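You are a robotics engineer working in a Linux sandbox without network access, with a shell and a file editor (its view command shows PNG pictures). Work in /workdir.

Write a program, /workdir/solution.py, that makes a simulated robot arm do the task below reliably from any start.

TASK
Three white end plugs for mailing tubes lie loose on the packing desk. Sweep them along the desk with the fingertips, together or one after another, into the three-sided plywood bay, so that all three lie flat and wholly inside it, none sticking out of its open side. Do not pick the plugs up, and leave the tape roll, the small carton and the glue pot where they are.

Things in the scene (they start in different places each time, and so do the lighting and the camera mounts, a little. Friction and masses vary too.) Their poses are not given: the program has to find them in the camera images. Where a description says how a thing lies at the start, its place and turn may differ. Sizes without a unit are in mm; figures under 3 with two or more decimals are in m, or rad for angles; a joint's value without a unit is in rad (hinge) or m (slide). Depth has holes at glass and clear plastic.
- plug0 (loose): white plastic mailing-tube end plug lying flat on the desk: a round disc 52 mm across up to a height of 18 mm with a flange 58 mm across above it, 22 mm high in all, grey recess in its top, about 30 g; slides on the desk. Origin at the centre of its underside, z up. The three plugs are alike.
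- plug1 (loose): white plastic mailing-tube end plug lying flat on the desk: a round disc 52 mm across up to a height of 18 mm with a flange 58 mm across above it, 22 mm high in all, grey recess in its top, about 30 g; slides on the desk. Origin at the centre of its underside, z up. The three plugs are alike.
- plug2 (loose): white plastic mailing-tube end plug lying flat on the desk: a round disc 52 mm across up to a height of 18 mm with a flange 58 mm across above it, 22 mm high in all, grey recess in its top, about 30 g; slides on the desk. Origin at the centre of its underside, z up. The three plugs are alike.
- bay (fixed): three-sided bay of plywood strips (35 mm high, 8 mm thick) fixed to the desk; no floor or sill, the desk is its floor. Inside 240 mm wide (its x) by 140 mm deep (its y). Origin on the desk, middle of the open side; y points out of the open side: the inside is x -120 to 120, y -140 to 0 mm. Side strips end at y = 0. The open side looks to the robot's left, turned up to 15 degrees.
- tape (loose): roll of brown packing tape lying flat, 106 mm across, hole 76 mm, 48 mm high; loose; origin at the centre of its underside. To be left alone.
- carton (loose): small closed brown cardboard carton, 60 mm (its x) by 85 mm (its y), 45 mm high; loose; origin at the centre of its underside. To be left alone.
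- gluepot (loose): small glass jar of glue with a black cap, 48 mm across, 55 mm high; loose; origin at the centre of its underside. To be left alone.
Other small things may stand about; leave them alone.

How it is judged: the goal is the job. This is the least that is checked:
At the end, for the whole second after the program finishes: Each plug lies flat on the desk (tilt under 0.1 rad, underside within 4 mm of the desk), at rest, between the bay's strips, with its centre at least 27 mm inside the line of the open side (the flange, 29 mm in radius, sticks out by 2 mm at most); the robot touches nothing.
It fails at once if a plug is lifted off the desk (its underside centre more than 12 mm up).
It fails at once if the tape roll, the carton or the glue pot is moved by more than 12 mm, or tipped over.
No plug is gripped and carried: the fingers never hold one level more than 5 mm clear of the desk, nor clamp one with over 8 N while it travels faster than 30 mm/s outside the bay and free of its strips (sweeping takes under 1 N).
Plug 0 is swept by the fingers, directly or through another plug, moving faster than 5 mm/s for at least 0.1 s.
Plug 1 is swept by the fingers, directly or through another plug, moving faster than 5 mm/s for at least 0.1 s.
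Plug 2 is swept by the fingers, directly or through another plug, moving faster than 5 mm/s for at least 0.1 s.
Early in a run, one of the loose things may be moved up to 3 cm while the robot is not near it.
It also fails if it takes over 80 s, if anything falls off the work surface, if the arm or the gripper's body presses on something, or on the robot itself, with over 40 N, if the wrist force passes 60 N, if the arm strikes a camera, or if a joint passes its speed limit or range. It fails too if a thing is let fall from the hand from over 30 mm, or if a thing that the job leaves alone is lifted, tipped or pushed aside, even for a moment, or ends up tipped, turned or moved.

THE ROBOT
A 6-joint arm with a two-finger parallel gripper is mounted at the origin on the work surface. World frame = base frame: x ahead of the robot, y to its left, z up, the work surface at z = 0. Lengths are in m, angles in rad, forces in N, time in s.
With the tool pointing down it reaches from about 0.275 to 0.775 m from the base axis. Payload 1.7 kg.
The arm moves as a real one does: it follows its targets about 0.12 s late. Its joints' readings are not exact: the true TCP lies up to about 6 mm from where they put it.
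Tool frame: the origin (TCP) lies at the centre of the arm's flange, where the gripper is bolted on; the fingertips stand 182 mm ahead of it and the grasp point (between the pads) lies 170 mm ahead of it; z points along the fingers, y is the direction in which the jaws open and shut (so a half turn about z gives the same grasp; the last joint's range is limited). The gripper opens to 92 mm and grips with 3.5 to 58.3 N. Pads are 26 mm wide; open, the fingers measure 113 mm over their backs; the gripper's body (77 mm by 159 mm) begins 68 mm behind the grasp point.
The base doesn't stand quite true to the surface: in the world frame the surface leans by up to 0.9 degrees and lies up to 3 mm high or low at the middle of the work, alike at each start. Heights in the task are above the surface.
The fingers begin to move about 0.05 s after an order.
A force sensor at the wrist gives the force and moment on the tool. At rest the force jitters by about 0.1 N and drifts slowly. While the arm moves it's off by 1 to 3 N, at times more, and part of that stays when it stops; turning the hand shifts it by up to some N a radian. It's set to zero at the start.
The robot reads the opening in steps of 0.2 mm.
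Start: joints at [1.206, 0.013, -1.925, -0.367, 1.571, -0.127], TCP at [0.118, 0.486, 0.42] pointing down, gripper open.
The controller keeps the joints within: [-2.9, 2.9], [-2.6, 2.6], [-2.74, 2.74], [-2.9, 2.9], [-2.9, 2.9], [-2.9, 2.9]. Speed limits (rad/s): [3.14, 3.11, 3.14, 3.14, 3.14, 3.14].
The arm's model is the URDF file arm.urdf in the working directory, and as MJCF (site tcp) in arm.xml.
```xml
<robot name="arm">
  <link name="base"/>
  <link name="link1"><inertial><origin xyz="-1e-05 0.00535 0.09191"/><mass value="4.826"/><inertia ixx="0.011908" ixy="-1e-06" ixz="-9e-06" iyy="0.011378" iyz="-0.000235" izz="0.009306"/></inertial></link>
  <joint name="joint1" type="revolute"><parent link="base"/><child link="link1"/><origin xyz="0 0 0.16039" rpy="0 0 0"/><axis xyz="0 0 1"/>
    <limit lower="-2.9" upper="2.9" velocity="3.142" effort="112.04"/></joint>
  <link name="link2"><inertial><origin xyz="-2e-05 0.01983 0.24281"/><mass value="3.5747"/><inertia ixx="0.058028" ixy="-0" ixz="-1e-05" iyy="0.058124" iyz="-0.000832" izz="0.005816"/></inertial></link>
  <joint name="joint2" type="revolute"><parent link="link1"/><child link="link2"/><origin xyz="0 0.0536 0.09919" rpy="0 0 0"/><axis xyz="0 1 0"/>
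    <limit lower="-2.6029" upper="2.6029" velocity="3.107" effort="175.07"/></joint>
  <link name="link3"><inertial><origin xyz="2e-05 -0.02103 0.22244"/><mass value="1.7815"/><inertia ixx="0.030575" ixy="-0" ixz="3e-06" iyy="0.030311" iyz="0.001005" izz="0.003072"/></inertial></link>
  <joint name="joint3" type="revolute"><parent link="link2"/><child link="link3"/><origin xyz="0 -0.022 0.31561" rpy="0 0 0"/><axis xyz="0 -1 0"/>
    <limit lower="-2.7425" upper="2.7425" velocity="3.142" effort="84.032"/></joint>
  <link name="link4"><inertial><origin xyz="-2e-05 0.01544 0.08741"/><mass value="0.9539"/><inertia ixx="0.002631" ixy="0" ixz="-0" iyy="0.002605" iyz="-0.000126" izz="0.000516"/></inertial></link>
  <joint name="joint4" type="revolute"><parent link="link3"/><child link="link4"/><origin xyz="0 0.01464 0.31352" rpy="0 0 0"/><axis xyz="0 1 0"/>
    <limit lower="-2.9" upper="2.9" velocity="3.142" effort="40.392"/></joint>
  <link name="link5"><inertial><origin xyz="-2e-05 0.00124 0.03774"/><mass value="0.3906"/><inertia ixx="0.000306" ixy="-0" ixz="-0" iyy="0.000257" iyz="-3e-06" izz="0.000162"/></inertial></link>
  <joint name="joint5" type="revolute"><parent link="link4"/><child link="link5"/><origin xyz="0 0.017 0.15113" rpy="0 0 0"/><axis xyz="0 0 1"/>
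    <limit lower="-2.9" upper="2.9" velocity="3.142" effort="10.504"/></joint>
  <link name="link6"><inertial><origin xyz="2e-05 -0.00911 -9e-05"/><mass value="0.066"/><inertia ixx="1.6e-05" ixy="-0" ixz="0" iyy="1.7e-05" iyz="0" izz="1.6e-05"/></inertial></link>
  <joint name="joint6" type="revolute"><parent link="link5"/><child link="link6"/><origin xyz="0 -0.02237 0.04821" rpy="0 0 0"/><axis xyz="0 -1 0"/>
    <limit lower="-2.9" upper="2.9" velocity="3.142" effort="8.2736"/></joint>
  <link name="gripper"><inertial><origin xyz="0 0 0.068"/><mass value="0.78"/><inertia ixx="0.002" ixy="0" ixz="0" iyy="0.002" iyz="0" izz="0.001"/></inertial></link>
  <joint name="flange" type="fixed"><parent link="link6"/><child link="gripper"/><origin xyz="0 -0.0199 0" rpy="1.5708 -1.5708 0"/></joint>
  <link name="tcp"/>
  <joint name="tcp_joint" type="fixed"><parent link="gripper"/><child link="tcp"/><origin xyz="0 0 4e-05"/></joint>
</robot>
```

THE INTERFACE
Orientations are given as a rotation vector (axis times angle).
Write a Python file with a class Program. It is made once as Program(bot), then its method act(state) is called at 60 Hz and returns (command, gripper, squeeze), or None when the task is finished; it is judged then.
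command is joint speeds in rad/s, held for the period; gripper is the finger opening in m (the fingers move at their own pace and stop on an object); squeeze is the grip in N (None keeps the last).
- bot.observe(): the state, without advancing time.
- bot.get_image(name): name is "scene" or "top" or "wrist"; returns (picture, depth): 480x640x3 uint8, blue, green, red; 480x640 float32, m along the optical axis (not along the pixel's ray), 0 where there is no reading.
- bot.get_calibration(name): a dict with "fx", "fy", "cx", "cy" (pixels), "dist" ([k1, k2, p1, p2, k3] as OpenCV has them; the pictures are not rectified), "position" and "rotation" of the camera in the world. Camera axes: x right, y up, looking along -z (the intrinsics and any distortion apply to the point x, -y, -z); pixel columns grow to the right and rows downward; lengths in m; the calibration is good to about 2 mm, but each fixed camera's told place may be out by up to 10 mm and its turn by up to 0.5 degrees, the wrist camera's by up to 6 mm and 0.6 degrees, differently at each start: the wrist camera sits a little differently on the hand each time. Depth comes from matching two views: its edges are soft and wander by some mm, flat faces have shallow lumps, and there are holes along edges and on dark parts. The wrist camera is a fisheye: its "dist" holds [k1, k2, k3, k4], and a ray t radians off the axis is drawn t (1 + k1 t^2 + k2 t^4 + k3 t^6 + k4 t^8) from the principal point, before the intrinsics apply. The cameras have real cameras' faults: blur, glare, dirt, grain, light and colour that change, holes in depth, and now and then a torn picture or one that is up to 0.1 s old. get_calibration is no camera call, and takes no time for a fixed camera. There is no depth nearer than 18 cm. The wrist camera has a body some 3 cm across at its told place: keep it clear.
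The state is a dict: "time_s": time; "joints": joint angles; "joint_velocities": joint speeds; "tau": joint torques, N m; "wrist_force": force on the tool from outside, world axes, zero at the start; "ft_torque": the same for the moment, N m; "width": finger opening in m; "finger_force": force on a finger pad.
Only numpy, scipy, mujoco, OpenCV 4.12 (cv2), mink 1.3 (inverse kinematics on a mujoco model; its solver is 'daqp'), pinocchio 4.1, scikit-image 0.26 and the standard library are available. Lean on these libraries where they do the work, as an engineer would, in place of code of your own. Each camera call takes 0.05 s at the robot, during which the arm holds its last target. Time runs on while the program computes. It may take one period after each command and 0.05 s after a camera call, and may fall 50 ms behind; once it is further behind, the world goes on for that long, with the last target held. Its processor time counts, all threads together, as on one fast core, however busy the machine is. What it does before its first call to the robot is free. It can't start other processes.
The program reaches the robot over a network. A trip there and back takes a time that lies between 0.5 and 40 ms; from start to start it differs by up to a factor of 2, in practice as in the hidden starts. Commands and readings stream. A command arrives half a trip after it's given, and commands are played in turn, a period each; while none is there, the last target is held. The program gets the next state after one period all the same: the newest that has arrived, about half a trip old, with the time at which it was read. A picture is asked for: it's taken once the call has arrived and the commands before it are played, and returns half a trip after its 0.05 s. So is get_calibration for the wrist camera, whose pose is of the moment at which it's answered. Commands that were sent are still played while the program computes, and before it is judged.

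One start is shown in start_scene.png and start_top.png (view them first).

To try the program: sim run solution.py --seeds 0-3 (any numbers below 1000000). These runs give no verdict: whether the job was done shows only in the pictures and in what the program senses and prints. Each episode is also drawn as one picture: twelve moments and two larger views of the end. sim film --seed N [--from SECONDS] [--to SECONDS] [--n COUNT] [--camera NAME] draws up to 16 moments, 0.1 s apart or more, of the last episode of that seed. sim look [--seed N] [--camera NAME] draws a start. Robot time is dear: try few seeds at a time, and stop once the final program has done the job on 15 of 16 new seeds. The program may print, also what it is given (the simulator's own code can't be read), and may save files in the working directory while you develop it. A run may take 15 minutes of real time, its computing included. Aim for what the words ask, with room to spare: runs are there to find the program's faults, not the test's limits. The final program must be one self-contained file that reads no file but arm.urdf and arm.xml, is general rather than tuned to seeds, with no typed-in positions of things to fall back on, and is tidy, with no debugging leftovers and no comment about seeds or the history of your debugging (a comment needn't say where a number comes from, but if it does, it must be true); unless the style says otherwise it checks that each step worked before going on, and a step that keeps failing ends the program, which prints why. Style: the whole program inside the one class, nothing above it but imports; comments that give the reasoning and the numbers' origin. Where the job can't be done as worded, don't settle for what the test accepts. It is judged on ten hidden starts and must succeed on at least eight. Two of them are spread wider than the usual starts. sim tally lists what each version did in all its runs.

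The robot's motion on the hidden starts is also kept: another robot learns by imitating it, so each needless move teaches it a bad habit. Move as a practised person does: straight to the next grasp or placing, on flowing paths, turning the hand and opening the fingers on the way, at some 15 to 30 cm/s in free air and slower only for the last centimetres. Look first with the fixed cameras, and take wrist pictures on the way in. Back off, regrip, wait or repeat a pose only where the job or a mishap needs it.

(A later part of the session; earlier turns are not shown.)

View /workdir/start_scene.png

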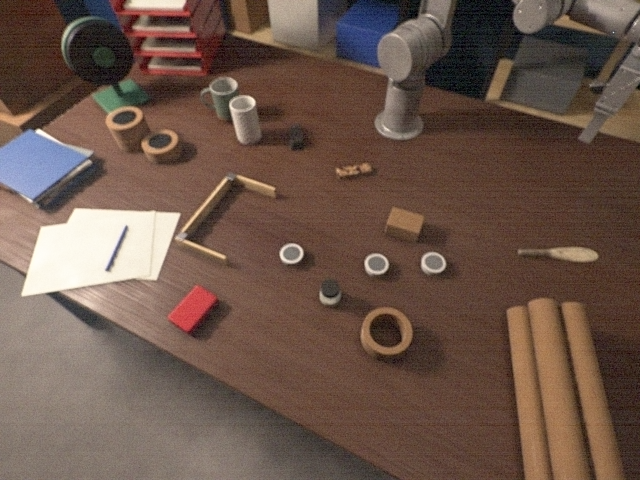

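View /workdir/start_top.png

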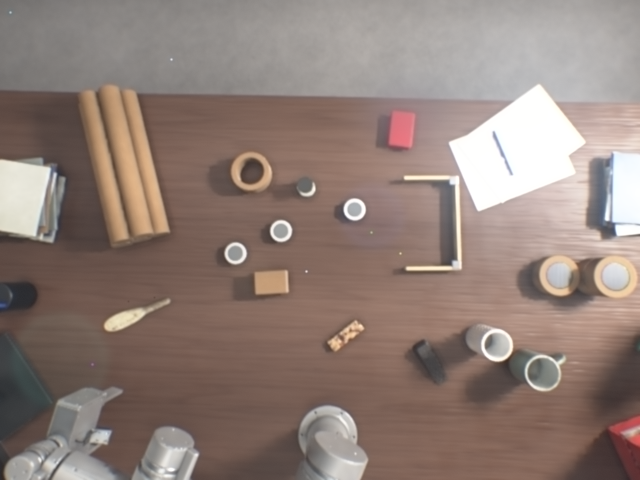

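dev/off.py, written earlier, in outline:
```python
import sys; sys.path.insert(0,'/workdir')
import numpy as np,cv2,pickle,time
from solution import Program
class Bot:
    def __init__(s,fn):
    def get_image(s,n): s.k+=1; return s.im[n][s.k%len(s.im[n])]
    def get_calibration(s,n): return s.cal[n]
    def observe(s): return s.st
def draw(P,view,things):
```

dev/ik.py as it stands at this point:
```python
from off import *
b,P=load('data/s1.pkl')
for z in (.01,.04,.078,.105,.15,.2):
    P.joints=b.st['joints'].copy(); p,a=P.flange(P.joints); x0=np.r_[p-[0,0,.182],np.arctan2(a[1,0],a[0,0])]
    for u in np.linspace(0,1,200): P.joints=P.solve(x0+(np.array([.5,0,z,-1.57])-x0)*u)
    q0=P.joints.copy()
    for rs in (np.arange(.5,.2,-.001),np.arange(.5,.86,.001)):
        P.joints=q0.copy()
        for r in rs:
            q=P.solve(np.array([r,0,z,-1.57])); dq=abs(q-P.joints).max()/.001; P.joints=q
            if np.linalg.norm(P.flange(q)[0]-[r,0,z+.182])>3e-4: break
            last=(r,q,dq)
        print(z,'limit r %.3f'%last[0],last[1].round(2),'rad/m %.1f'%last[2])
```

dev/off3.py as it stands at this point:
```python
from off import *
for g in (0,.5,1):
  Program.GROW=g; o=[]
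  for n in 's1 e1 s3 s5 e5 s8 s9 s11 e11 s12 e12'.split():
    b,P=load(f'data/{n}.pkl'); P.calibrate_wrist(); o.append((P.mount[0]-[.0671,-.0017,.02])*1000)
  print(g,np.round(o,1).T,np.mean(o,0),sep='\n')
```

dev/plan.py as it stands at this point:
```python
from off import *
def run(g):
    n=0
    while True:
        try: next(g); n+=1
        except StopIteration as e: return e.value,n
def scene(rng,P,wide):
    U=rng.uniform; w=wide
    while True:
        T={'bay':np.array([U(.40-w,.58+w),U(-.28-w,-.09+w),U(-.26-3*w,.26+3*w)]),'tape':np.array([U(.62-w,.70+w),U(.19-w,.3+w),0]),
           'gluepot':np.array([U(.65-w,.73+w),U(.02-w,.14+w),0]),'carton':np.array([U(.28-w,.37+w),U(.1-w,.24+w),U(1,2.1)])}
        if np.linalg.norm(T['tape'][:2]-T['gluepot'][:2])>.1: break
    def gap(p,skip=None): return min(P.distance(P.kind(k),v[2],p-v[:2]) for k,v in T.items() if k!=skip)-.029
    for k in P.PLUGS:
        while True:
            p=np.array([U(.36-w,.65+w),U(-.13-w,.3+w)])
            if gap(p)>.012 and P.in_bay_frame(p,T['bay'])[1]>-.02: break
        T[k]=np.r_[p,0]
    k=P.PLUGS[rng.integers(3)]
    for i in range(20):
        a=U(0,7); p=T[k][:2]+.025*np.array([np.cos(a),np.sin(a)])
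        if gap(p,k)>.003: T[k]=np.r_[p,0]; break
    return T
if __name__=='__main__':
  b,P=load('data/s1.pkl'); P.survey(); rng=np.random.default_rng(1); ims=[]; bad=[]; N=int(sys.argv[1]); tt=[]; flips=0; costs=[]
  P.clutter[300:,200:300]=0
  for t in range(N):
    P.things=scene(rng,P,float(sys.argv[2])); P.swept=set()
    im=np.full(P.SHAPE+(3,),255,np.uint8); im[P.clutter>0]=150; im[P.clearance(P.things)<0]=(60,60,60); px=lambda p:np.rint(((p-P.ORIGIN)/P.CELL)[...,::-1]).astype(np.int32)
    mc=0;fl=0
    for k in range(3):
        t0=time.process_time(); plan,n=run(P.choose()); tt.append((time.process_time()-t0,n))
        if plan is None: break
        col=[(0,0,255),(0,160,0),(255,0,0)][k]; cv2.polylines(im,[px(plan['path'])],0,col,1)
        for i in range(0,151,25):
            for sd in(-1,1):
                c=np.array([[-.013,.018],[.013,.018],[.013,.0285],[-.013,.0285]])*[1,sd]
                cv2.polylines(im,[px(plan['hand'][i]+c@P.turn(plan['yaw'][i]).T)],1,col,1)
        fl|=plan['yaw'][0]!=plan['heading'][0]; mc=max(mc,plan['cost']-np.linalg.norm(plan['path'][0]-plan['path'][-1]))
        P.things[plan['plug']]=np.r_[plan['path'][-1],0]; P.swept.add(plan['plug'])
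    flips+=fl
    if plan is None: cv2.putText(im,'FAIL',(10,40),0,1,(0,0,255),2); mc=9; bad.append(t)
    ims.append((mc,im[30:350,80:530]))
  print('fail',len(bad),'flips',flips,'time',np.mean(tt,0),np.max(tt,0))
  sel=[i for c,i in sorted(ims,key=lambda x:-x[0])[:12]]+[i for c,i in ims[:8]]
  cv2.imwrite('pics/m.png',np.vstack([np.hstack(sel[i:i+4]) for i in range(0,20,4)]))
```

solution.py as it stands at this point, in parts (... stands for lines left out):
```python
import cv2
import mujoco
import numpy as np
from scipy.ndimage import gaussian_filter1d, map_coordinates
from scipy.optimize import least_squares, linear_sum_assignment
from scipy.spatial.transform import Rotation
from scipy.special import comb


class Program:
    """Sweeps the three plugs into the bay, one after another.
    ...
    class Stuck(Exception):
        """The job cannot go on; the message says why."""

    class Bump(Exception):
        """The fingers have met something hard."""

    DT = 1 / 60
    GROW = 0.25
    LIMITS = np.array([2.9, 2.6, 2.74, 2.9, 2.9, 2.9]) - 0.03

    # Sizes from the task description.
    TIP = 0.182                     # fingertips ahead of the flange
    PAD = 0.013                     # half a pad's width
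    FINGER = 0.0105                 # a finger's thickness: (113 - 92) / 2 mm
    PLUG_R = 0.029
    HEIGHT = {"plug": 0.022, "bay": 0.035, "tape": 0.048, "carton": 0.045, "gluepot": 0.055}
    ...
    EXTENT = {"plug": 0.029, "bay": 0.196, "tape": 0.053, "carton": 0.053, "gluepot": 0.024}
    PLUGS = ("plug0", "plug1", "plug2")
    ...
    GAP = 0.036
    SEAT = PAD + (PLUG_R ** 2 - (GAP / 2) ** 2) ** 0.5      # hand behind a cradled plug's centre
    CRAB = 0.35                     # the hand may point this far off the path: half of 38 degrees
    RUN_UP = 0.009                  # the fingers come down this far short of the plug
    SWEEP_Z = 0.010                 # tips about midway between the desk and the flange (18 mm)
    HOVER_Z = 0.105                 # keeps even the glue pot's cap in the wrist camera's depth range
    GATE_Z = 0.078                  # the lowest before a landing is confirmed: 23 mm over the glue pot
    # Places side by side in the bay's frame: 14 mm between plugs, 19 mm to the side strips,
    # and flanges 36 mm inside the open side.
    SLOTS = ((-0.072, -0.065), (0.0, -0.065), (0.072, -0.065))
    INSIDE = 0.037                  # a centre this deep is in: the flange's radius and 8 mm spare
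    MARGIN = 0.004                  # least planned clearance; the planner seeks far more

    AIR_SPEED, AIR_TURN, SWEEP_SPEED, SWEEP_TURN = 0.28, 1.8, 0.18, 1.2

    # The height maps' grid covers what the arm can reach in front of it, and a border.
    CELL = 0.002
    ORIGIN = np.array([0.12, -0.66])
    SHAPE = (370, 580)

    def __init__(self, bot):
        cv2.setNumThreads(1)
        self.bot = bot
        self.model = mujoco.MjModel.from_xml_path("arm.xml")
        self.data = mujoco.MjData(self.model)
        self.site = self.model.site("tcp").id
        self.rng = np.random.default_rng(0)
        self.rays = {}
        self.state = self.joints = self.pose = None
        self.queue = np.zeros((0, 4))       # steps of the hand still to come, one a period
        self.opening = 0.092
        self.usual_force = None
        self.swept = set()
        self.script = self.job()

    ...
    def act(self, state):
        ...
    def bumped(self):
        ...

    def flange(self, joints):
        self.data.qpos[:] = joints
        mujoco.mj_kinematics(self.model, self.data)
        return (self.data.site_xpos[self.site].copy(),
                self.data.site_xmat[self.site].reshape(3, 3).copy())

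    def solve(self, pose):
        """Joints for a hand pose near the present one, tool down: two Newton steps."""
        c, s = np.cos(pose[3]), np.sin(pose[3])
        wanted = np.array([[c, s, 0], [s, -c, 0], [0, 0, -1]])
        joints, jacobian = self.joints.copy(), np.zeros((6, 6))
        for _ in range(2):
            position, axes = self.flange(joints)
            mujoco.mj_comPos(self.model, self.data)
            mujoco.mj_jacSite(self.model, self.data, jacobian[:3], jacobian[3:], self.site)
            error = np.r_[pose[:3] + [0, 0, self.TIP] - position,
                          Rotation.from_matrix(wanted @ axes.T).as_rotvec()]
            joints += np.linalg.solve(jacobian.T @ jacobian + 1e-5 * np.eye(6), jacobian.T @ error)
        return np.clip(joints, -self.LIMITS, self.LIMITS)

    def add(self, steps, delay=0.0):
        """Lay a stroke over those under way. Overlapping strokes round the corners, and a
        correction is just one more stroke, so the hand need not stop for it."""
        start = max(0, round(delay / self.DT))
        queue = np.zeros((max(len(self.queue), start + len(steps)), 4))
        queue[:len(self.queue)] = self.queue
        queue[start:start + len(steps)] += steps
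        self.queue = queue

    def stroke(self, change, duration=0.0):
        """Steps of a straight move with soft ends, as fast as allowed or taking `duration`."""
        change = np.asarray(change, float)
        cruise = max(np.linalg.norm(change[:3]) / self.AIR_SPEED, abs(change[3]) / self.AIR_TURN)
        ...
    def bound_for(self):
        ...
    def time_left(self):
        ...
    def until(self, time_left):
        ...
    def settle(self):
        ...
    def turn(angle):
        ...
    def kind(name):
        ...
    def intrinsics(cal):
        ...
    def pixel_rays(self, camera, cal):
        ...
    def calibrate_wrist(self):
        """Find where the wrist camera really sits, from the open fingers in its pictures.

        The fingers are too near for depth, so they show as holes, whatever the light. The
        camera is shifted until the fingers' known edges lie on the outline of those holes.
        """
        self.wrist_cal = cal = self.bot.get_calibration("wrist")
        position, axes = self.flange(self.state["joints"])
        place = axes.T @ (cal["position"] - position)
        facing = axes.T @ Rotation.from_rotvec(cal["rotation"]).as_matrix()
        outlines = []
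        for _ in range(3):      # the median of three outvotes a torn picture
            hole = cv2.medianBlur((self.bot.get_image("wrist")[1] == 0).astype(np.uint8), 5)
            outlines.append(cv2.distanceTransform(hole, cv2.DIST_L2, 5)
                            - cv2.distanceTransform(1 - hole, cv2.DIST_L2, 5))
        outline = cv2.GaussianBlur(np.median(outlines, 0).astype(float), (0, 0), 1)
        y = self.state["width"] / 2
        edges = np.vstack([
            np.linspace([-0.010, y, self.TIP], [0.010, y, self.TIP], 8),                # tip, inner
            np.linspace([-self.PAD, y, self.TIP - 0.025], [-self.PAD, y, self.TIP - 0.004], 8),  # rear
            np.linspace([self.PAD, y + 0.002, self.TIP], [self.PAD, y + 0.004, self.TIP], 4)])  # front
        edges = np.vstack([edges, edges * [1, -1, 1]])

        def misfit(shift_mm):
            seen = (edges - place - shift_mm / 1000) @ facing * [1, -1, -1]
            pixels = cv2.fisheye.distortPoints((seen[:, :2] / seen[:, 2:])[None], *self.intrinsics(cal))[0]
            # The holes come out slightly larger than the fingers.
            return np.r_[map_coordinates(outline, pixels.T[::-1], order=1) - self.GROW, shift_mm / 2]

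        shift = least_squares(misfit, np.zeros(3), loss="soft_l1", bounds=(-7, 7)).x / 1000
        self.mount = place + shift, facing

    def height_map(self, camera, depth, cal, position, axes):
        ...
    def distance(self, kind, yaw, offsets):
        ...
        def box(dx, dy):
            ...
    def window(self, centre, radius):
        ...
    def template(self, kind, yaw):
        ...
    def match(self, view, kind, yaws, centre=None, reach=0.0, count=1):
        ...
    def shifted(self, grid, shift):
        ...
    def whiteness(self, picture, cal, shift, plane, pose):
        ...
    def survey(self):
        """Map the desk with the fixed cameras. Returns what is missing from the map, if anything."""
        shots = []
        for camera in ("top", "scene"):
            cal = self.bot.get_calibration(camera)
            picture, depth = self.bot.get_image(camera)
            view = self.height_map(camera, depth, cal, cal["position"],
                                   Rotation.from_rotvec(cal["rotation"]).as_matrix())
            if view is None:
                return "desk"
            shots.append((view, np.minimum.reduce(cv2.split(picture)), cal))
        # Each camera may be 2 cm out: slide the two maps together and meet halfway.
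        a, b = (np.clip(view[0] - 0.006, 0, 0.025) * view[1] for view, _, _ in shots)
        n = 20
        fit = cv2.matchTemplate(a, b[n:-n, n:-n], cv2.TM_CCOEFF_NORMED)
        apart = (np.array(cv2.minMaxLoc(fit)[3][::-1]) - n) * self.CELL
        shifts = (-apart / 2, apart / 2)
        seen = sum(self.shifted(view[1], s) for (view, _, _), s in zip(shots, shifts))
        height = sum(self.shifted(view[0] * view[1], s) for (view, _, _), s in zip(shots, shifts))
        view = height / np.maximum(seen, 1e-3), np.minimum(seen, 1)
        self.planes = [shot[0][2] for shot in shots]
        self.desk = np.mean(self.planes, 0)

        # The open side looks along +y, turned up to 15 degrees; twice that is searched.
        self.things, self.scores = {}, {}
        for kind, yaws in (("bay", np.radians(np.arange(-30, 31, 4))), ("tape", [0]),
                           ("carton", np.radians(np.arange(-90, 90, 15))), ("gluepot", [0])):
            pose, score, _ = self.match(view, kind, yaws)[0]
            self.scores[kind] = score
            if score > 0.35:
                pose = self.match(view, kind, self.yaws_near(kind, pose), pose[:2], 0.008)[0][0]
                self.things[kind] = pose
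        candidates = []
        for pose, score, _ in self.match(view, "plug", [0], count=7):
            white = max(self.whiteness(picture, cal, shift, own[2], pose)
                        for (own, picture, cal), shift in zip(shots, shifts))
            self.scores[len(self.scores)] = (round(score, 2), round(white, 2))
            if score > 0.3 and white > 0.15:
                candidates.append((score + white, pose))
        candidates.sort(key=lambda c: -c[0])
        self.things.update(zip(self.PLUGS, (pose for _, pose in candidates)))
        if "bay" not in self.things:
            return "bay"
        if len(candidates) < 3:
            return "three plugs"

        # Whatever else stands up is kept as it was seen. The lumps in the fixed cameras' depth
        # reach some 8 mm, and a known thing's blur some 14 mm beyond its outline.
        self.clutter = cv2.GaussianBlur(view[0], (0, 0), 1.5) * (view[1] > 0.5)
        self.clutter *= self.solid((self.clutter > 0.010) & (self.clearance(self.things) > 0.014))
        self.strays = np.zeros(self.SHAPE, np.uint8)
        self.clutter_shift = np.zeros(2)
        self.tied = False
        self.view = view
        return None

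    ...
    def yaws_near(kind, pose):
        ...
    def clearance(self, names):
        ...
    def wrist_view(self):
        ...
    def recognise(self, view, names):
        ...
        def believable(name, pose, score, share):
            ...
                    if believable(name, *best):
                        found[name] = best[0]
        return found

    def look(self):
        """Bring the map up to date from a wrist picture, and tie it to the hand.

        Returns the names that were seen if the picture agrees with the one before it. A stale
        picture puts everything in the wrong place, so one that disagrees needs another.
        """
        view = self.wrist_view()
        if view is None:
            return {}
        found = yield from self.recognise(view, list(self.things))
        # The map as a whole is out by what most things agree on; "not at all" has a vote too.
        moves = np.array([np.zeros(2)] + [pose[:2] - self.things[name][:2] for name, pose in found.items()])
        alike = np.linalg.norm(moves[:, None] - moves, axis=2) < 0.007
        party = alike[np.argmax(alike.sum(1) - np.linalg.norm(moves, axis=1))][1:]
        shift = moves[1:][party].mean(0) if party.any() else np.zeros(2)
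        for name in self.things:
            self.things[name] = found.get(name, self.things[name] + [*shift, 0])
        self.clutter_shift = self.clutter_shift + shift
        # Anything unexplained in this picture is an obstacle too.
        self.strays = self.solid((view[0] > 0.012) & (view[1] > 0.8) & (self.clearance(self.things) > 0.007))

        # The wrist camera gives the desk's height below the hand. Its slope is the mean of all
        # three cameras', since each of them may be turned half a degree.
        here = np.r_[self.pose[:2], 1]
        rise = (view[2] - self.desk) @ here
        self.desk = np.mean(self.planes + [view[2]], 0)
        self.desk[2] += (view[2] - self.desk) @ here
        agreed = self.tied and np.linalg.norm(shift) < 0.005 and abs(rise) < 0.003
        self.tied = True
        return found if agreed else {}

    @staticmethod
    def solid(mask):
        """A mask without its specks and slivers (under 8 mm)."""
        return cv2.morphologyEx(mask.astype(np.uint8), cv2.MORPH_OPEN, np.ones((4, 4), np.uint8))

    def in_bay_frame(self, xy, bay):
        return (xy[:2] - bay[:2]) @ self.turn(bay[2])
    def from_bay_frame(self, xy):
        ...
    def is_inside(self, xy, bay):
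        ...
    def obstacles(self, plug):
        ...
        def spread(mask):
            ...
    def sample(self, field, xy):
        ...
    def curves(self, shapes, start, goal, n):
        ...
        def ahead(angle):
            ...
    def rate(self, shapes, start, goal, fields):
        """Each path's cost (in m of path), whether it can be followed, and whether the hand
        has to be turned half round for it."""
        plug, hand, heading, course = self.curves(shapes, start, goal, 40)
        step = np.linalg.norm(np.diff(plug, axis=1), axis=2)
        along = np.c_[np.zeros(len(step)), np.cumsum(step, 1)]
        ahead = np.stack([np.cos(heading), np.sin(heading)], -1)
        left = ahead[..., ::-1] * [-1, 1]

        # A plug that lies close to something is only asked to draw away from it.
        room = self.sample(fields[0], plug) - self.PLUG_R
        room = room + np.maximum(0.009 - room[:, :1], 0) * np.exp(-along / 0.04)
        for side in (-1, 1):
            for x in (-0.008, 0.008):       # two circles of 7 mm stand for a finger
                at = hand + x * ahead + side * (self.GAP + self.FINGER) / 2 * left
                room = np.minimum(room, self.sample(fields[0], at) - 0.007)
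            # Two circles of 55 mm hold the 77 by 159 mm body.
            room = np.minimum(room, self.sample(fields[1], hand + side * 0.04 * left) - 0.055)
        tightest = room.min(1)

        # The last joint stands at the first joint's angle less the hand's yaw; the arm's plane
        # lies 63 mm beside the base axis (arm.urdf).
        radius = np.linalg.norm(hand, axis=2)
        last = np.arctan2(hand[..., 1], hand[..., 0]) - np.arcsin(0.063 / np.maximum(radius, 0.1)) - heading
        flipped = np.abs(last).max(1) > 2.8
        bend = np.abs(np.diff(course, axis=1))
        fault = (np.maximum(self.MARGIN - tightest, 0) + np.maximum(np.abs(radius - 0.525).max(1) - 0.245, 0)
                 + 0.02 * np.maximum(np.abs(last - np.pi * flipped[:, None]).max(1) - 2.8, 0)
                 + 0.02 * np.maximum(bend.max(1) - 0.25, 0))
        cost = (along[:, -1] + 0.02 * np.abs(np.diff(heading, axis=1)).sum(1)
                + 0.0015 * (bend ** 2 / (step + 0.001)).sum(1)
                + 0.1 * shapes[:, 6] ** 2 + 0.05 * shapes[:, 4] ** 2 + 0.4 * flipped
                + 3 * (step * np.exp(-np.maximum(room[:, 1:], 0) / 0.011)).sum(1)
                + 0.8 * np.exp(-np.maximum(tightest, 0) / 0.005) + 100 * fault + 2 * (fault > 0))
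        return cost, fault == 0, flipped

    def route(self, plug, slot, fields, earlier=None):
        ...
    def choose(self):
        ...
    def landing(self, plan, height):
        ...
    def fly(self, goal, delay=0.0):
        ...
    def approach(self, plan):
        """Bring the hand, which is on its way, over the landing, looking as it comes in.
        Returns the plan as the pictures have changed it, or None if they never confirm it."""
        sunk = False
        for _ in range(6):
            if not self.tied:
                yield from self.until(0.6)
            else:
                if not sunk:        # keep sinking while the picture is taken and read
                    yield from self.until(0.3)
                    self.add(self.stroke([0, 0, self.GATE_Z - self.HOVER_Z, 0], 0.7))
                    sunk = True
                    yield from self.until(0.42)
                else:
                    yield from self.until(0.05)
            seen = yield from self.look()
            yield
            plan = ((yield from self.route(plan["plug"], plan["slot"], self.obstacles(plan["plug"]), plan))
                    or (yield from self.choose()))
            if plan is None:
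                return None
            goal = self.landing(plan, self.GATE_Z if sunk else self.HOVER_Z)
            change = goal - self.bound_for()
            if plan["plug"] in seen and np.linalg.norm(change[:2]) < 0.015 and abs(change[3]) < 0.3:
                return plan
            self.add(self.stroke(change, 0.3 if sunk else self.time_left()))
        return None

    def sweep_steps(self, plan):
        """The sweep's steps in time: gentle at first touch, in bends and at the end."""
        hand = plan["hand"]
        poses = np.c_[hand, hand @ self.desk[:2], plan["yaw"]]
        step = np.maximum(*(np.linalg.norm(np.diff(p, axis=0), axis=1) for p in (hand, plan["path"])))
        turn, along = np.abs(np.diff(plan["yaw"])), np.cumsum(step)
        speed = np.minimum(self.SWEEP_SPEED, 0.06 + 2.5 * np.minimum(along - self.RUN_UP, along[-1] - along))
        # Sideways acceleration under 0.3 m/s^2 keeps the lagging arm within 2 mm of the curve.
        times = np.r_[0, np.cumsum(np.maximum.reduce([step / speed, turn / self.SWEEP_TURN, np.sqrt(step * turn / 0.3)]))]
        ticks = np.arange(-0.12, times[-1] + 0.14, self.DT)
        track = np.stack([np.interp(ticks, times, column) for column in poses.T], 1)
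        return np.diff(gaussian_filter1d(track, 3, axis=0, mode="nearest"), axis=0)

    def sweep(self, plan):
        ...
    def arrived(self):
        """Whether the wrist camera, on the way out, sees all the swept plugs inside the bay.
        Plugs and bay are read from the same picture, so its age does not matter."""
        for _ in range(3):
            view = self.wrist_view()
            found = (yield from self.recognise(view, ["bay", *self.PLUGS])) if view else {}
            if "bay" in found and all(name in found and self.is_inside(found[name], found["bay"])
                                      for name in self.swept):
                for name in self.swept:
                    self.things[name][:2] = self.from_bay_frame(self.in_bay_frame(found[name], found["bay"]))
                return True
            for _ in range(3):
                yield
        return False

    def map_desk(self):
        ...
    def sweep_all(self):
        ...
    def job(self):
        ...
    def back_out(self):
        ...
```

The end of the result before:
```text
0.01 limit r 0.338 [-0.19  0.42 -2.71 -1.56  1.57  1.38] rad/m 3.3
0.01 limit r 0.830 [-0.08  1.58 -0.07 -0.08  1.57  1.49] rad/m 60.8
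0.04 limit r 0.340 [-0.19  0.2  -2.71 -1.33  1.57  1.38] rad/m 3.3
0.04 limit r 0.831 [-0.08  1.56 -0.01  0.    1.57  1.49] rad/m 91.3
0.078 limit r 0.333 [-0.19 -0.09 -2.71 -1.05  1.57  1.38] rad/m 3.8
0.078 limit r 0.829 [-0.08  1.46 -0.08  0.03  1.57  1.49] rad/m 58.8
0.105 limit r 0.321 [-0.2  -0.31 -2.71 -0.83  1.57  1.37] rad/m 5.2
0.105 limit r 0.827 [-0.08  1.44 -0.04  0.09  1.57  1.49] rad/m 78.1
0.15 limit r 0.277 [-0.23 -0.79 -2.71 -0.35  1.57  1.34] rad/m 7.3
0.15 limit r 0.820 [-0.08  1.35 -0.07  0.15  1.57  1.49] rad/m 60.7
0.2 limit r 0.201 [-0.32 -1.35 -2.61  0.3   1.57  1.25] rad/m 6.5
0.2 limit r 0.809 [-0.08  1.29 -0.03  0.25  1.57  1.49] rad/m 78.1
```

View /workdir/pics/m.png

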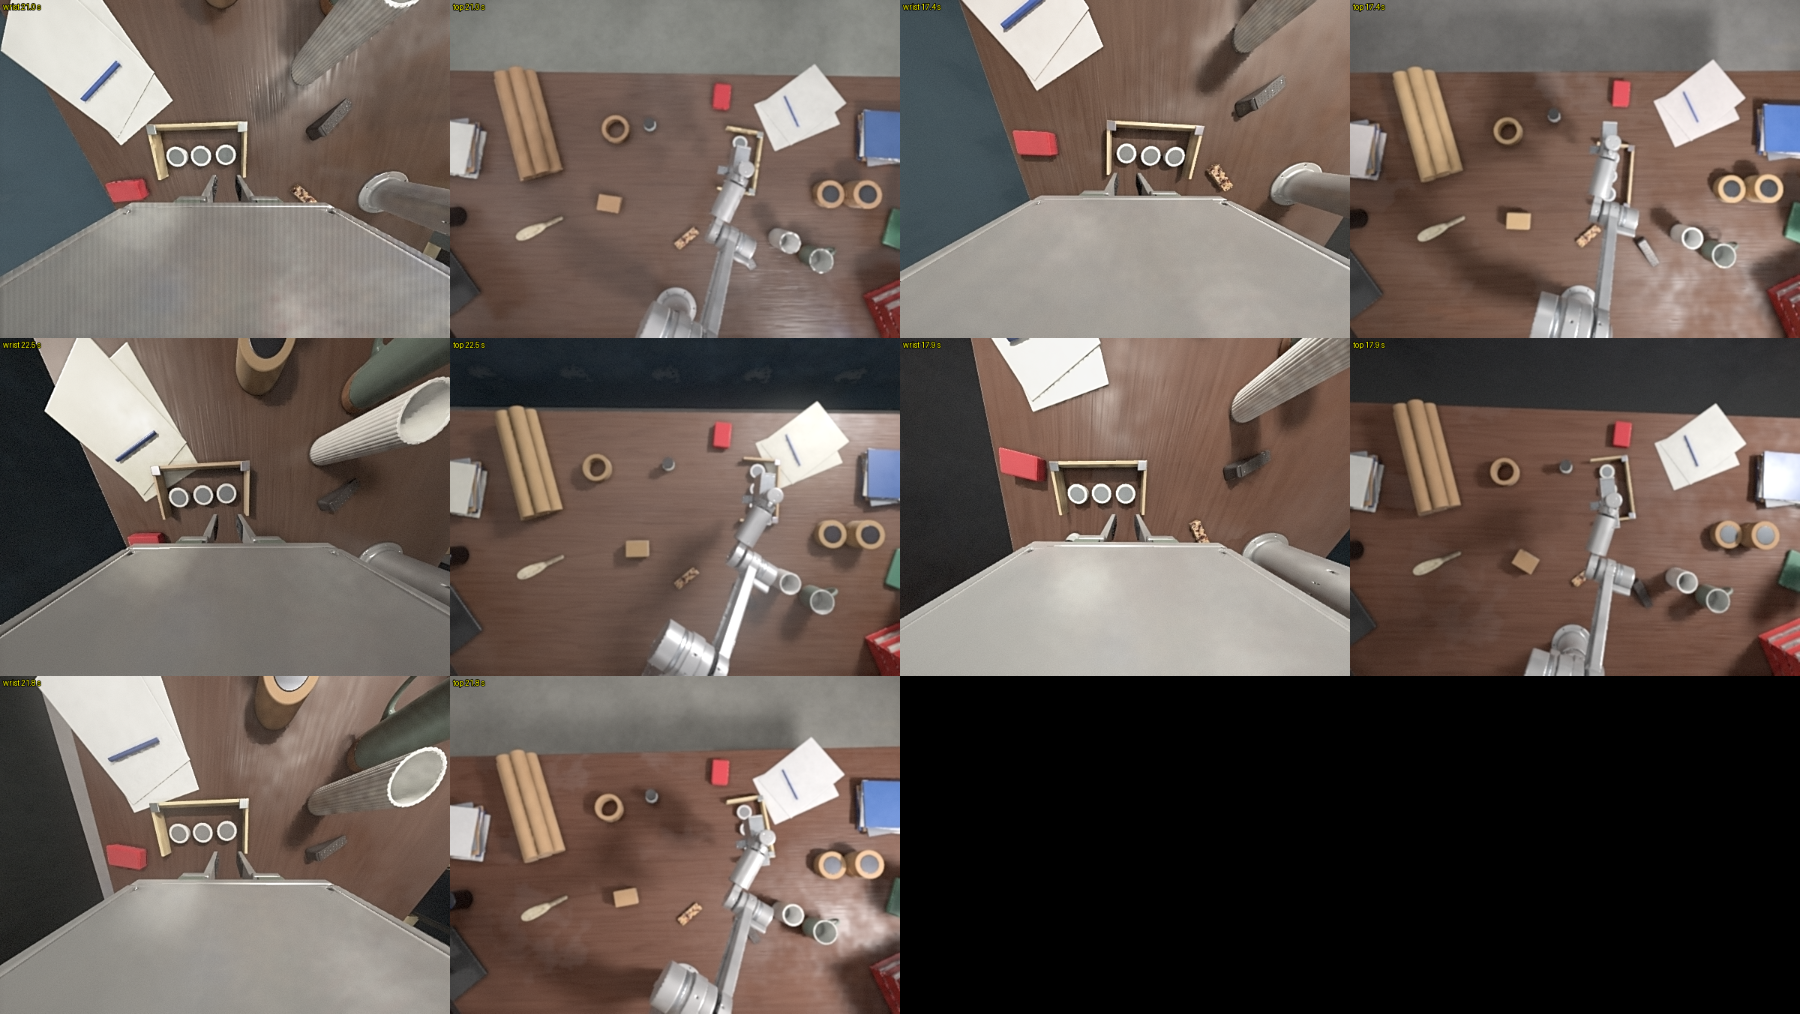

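```bash
cd /workdir; python - <<'E'
s=open('solution.py').read()
def rep(a,b):
    global s
    assert s.count(a)==1,(s.count(a),a); s=s.replace(a,b)
a=s.index("    def solve("); b=s.index("    def add(")
s=s[:a]+'''    def solve(self, pose):
        """Joints for a hand pose near the present one, tool down: two Newton steps.

        Near the desk the elbow is fully folded 0.34 m from the base axis. The fingertips' place
        weighs far more than the tool's attitude, so further in the tool leans a little instead.
        """
        c, s = np.cos(pose[3]), np.sin(pose[3])
        wanted = np.array([[c, s, 0], [s, -c, 0], [0, 0, -1]])
        weights = np.array([1, 1, 1, 0.02, 0.02, 0.02])
        joints, jacobian = self.joints.copy(), np.zeros((6, 6))
        for _ in range(2):
            position, axes = self.flange(joints)
            tip = position + self.TIP * axes[:, 2]
            mujoco.mj_comPos(self.model, self.data)
            mujoco.mj_jac(self.model, self.data, jacobian[:3], jacobian[3:], tip,
                          self.model.site_bodyid[self.site])
            error = np.r_[pose[:3] - tip, Rotation.from_matrix(wanted @ axes.T).as_rotvec()]
            joints += lsq_linear(weights[:, None] * jacobian, weights * error, method="bvls",
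                                 bounds=(-self.LIMITS - joints, self.LIMITS - joints)).x
        return joints

'''+s[b:]
rep("least_squares, linear_sum_assignment","least_squares, linear_sum_assignment, lsq_linear")
rep("    GROW = 0.25\n","")
rep("2.9, 2.9, 2.9]) - 0.03","2.9, 2.9, 2.9]) - 0.03      # just inside the joints' range")
rep('''            # The holes come out slightly larger than the fingers.
            return np.r_[map_coordinates(outline, pixels.T[::-1], order=1) - self.GROW, shift_mm / 2]''',
'''            # The edges lie a quarter of a pixel inside the holes: with that, the desk's height
            # as seen agreed with its height as touched. The last terms prefer a small shift.
            return np.r_[map_coordinates(outline, pixels.T[::-1], order=1) - 0.25, shift_mm / 2]''')
rep('''        edges = np.vstack([
            np.linspace([-0.010, y, self.TIP], [0.010, y, self.TIP], 8),                # tip, inner
            np.linspace([-self.PAD, y, self.TIP - 0.025], [-self.PAD, y, self.TIP - 0.004], 8),  # rear
            np.linspace([self.PAD, y + 0.002, self.TIP], [self.PAD, y + 0.004, self.TIP], 4)])  # front
''','''        # Points on a pad's lower edge, on its rear edge, and on the front of the fingertip.
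        edges = np.vstack([
            np.linspace([-0.010, y, self.TIP], [0.010, y, self.TIP], 8),
            np.linspace([-self.PAD, y, self.TIP - 0.025], [-self.PAD, y, self.TIP - 0.004], 8),
            np.linspace([self.PAD, y + 0.002, self.TIP], [self.PAD, y + 0.004, self.TIP], 4)])
''')
rep('''        self.rays = {}
        self.state = self.joints = self.pose = None
        self.queue = np.zeros((0, 4))       # steps of the hand still to come, one a period
        self.opening = 0.092
        self.usual_force = None
        self.swept = set()
''','''
        self.state = None
        self.joints = self.pose = None      # as commanded
        self.queue = np.zeros((0, 4))       # steps of the hand still to come, one a period
        self.opening = 0.092
        self.usual_force = None             # set while the fingers are down

        self.rays = {}                      # by camera
        self.wrist_cal = self.mount = None  # the wrist camera's lens, and its pose on the flange
        self.planes = self.desk = None      # the desk's plane: by fixed camera, and best estimate
        self.things = {}                    # poses by name
        self.clutter = None                 # heights of unnamed things, from the fixed cameras
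        self.clutter_shift = None           # how far the map has been moved since then
        self.strays = None                  # unnamed things in the latest wrist picture
        self.tied = False                   # whether a wrist picture has placed the map yet
        self.parked = {}                    # the bay and its plugs as the last sweep left them
        self.swept = set()
''')
rep('''        self.things, self.scores = {}, {}
''','''        self.things, self.parked, self.tied = {}, {}, False
''')
rep('''            pose, score, _ = self.match(view, kind, yaws)[0]
            self.scores[kind] = score
            if score > 0.35:
                pose = self.match(view, kind, self.yaws_near(kind, pose), pose[:2], 0.008)[0][0]
                self.things[kind] = pose
''','''            pose = self.match(view, kind, yaws)[0][0]
            pose, score, _ = self.match(view, kind, self.yaws_near(kind, pose), pose[:2], 0.008)[0]
            if score > 0.35:        # the bay's thin strips score about 0.5, the others 0.7
                self.things[kind] = pose
        # Plugs score about 0.8 for shape and 0.6 for whiteness; other things of their height
        # reach 0.6 and 0.3.
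''')
rep("            self.scores[len(self.scores)] = (round(score, 2), round(white, 2))\n","")
rep("if score > 0.3 and white > 0.15:","if score > 0.35 and white > 0.15 and score + white > 0.9:")
rep('''        # Whatever else stands up is kept as it was seen. The lumps in the fixed cameras' depth
        # reach some 8 mm, and a known thing's blur some 14 mm beyond its outline.
        self.clutter = cv2.GaussianBlur(view[0], (0, 0), 1.5) * (view[1] > 0.5)
''','''        # Whatever else stands up is kept as it was seen, and a hole in both cameras' depth may
        # be glass. Lumps in their depth reach some 8 mm, a known thing's blur some 14 mm.
        self.clutter = np.where(view[1] > 0.3, cv2.GaussianBlur(view[0], (0, 0), 1.5), np.float32(0.05))
''')
rep('''        self.tied = False
        self.view = view
''','')
rep('''        self.tied = True
        return found if agreed else {}
''','''        self.tied = True
        if not agreed:
            return {}
        bare = ((view[0] < 0.004) & (view[1] > 0.8)).astype(np.float32)
        self.clutter[self.shifted(bare, -self.clutter_shift) > 0.9] = 0
        # The arm's errors vary over the desk, so a distant bay stays where the hand last met it.
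        if "bay" not in found:
            self.things.update(self.parked)
        return found
''')
rep('''        Returns the names that were seen if the picture agrees with the one before it. A stale
        picture puts everything in the wrong place, so one that disagrees needs another.''','''        Returns the things seen, or none if the picture disagrees with the one before it: a stale
        picture puts everything in the wrong place, so it takes two in a row to be sure.''')
rep('''                    self.things[name][:2] = self.from_bay_frame(self.in_bay_frame(found[name], found["bay"]))
''','''                    place = self.in_bay_frame(found[name], found["bay"])
                    self.things[name] = np.r_[self.from_bay_frame(place), 0]
                self.parked = {name: self.things[name] for name in ("bay", *self.swept)}
''')
rep('''        fault = (np.maximum(self.MARGIN - tightest, 0) + np.maximum(np.abs(radius - 0.525).max(1) - 0.245, 0)
                 + 0.02 * np.maximum(np.abs(last - np.pi * flipped[:, None]).max(1) - 2.8, 0)
                 + 0.02 * np.maximum(bend.max(1) - 0.25, 0))
''','''        # Ruled out: too little room, out of reach, past the last joint's range, or a kink.
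        fault = np.maximum([self.MARGIN - tightest,
                            self.REACH[0] - radius.min(1), radius.max(1) - self.REACH[2],
                            0.02 * (np.abs(last - np.pi * flipped[:, None]).max(1) - 2.8),
                            0.02 * (bend.max(1) - 0.25)], 0).sum(0)
        # Preferred, line by line: short with little turning; no sharp bends; the hand square to
        # the path and to the bay; camera in front and tool upright; some 3 cm of room all
        # along; and room above all at the tightest spot.
''')
rep('''                + 0.1 * shapes[:, 6] ** 2 + 0.05 * shapes[:, 4] ** 2 + 0.4 * flipped
''','''                + 0.1 * shapes[:, 6] ** 2 + 0.05 * shapes[:, 4] ** 2
                + 0.4 * flipped + 5 * np.maximum(self.REACH[1] - radius.min(1), 0)
''')
rep('''                + 0.8 * np.exp(-np.maximum(tightest, 0) / 0.005) + 100 * fault + 2 * (fault > 0))
        return cost, fault == 0, flipped''','''                + 0.8 * np.exp(-np.maximum(tightest, 0) / 0.005))
        return cost + 100 * fault + 2 * (fault > 0), fault == 0, flipped''')
rep('''
    AIR_SPEED, AIR_TURN, SWEEP_SPEED, SWEEP_TURN = 0.28, 1.8, 0.18, 1.2
''','''    # From the base axis, by arm.xml: nearest with the tool leaning, nearest with it upright,
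    # and furthest with the elbow still well bent.
    REACH = (0.315, 0.345, 0.79)

    AIR_SPEED, AIR_TURN = 0.28, 1.8         # a practised pace; the turn is under 60 % of the limit
    SWEEP_SPEED, SWEEP_TURN = 0.18, 1.2     # slow enough for a plug to stay in the cradle
''')
a=s.index("        sunk = False\n"); b=s.index("    def sweep_steps(")
s=s[:a]+'''        height = self.HOVER_Z
        for _ in range(6):
            if not self.tied:               # the very first picture comes early, for a wide view
                yield from self.until(0.6)
            elif height == self.HOVER_Z:    # the hand sinks on while the picture is read
                yield from self.until(0.17)
                self.add(self.stroke([0, 0, self.GATE_Z - height, 0], 0.45))
                height = self.GATE_Z
                yield from self.until(0.3)
            else:
                yield from self.until(0.15)
            seen = yield from self.look()
            yield
            revised = ((yield from self.route(plan["plug"], plan["slot"], self.obstacles(plan["plug"]), plan))
                       or (yield from self.choose()))
            if revised is None:
                if seen:
                    return None
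                continue
            plan = revised
            change = self.landing(plan, height) - self.bound_for()
            # A small correction goes into the descent; after a large one the hand looks again.
            if plan["plug"] in seen and np.linalg.norm(change[:2]) < 0.015 and abs(change[3]) < 0.3:
                return plan
            self.add(self.stroke(change, max(0.3, self.time_left())))
        return None

'''+s[b:]
open('solution.py','w').write(s)
w=open('dev/wrap.txt').read()
w=w.replace(",{k:np.round(v,2).tolist() for k,v in s.scores.items()}",",{k:v[:2]*1e3 for k,v in s.things.items()}")
open('dev/wrap.txt','w').write(w)
E
cat > dev/ik.py <<'E'
from off import *
for n in 's1 e1 s3 s5 e5 s8 s9 s11 e11 s12 e12'.split():
    b,P=load(f'data/{n}.pkl'); r=P.survey(); print(n,r,list(P.things),(P.clutter[120:290,200:500]>0).sum())
for goal in ([.315,0,.105,-.8],[.31,-.1,.105,-.2],[.78,0,.105,-2.8],[.7,-.1,.105,1.0]):
    P.joints=b.st['joints'].copy(); p,a=P.flange(P.joints); P.pose=np.r_[p-[0,0,.182],np.arctan2(a[1,0],a[0,0])]
    P.queue=np.zeros((0,4)); P.fly(np.array(goal)); P.add(P.stroke([0,0,-.095,0],.7),P.time_left()); P.script=P.settle(); vs=[];er=[];tl=[]; t=time.process_time()
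    while (r:=P.act(b.st)) is not None:
        vs.append(abs(r[0])); p,a=P.flange(P.joints); er.append(np.linalg.norm(p+.182*a[:,2]-P.pose[:3])); tl.append(np.degrees(np.arccos(-a[2,2])))
    print(goal,np.max(vs,0).round(2),'err',max(er),'tilt',max(tl),tl[-1],(time.process_time()-t)/len(vs))
E
python dev/ik.py
sed -i 's/  P.clutter\[300:,200:300\]=0/  P.clutter[:]=0/' dev/plan.py;  OMP_NUM_THREADS=1 python dev/plan.py 300 0.03
```

View /workdir/pics/m.png

```text
s1 None ['bay', 'tape', 'carton', 'gluepot', 'plug0', 'plug1', 'plug2'] 0
e1 None ['bay', 'tape', 'carton', 'gluepot', 'plug0', 'plug1', 'plug2'] 0
s3 None ['bay', 'tape', 'carton', 'gluepot', 'plug0', 'plug1', 'plug2'] 0
s5 None ['bay', 'tape', 'carton', 'gluepot', 'plug0', 'plug1', 'plug2'] 0
e5 None ['bay', 'tape', 'carton', 'gluepot', 'plug0', 'plug1', 'plug2'] 0
s8 None ['bay', 'tape', 'carton', 'gluepot', 'plug0', 'plug1', 'plug2'] 0
s9 None ['bay', 'tape', 'carton', 'gluepot', 'plug0', 'plug1', 'plug2'] 0
s11 None ['bay', 'tape', 'carton', 'gluepot', 'plug0', 'plug1', 'plug2'] 0
e11 None ['bay', 'tape', 'carton', 'gluepot', 'plug0', 'plug1', 'plug2'] 0
s12 None ['bay', 'tape', 'carton', 'gluepot', 'plug0', 'plug1', 'plug2'] 0
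e12 None ['bay', 'tape', 'carton', 'gluepot', 'plug0', 'plug1', 'plug2'] 0
[0.315, 0, 0.105, -0.8] [0.94 1.7  0.77 1.5  0.05 1.15] err 0.00017934375516618525 tilt 6.080365868464033 6.05002262607426 0.00024127499999999956
[0.31, -0.1, 0.105, -0.2] [1.04 1.72 0.78 1.57 0.04 0.91] err 0.00010885037116170828 tilt 3.61175012418389 3.348033717985145 0.00021666121495327235
[0.78, 0, 0.105, -2.8] [0.6  0.77 1.28 0.51 0.   1.47] err 4.116443673308924e-09 tilt 2.4148365394514667e-06 nan 0.00018294474708171454
[0.7, -0.1, 0.105, 1.0] [0.65 0.64 0.95 0.56 0.   0.51] err 1.3622624781484955e-09 tilt 2.091309789151873e-06 nan 0.00018102612403100783
fail 1 flips 10 time [ 0.048  13.8231] [ 0.2545 86.    ]
/workdir/dev/ik.py:8: RuntimeWarning: invalid value encountered in arccos
  vs.append(abs(r[0])); p,a=P.flange(P.joints); er.append(np.linalg.norm(p+.182*a[:,2]-P.pose[:3])); tl.append(np.degrees(np.arccos(-a[2,2])))
```

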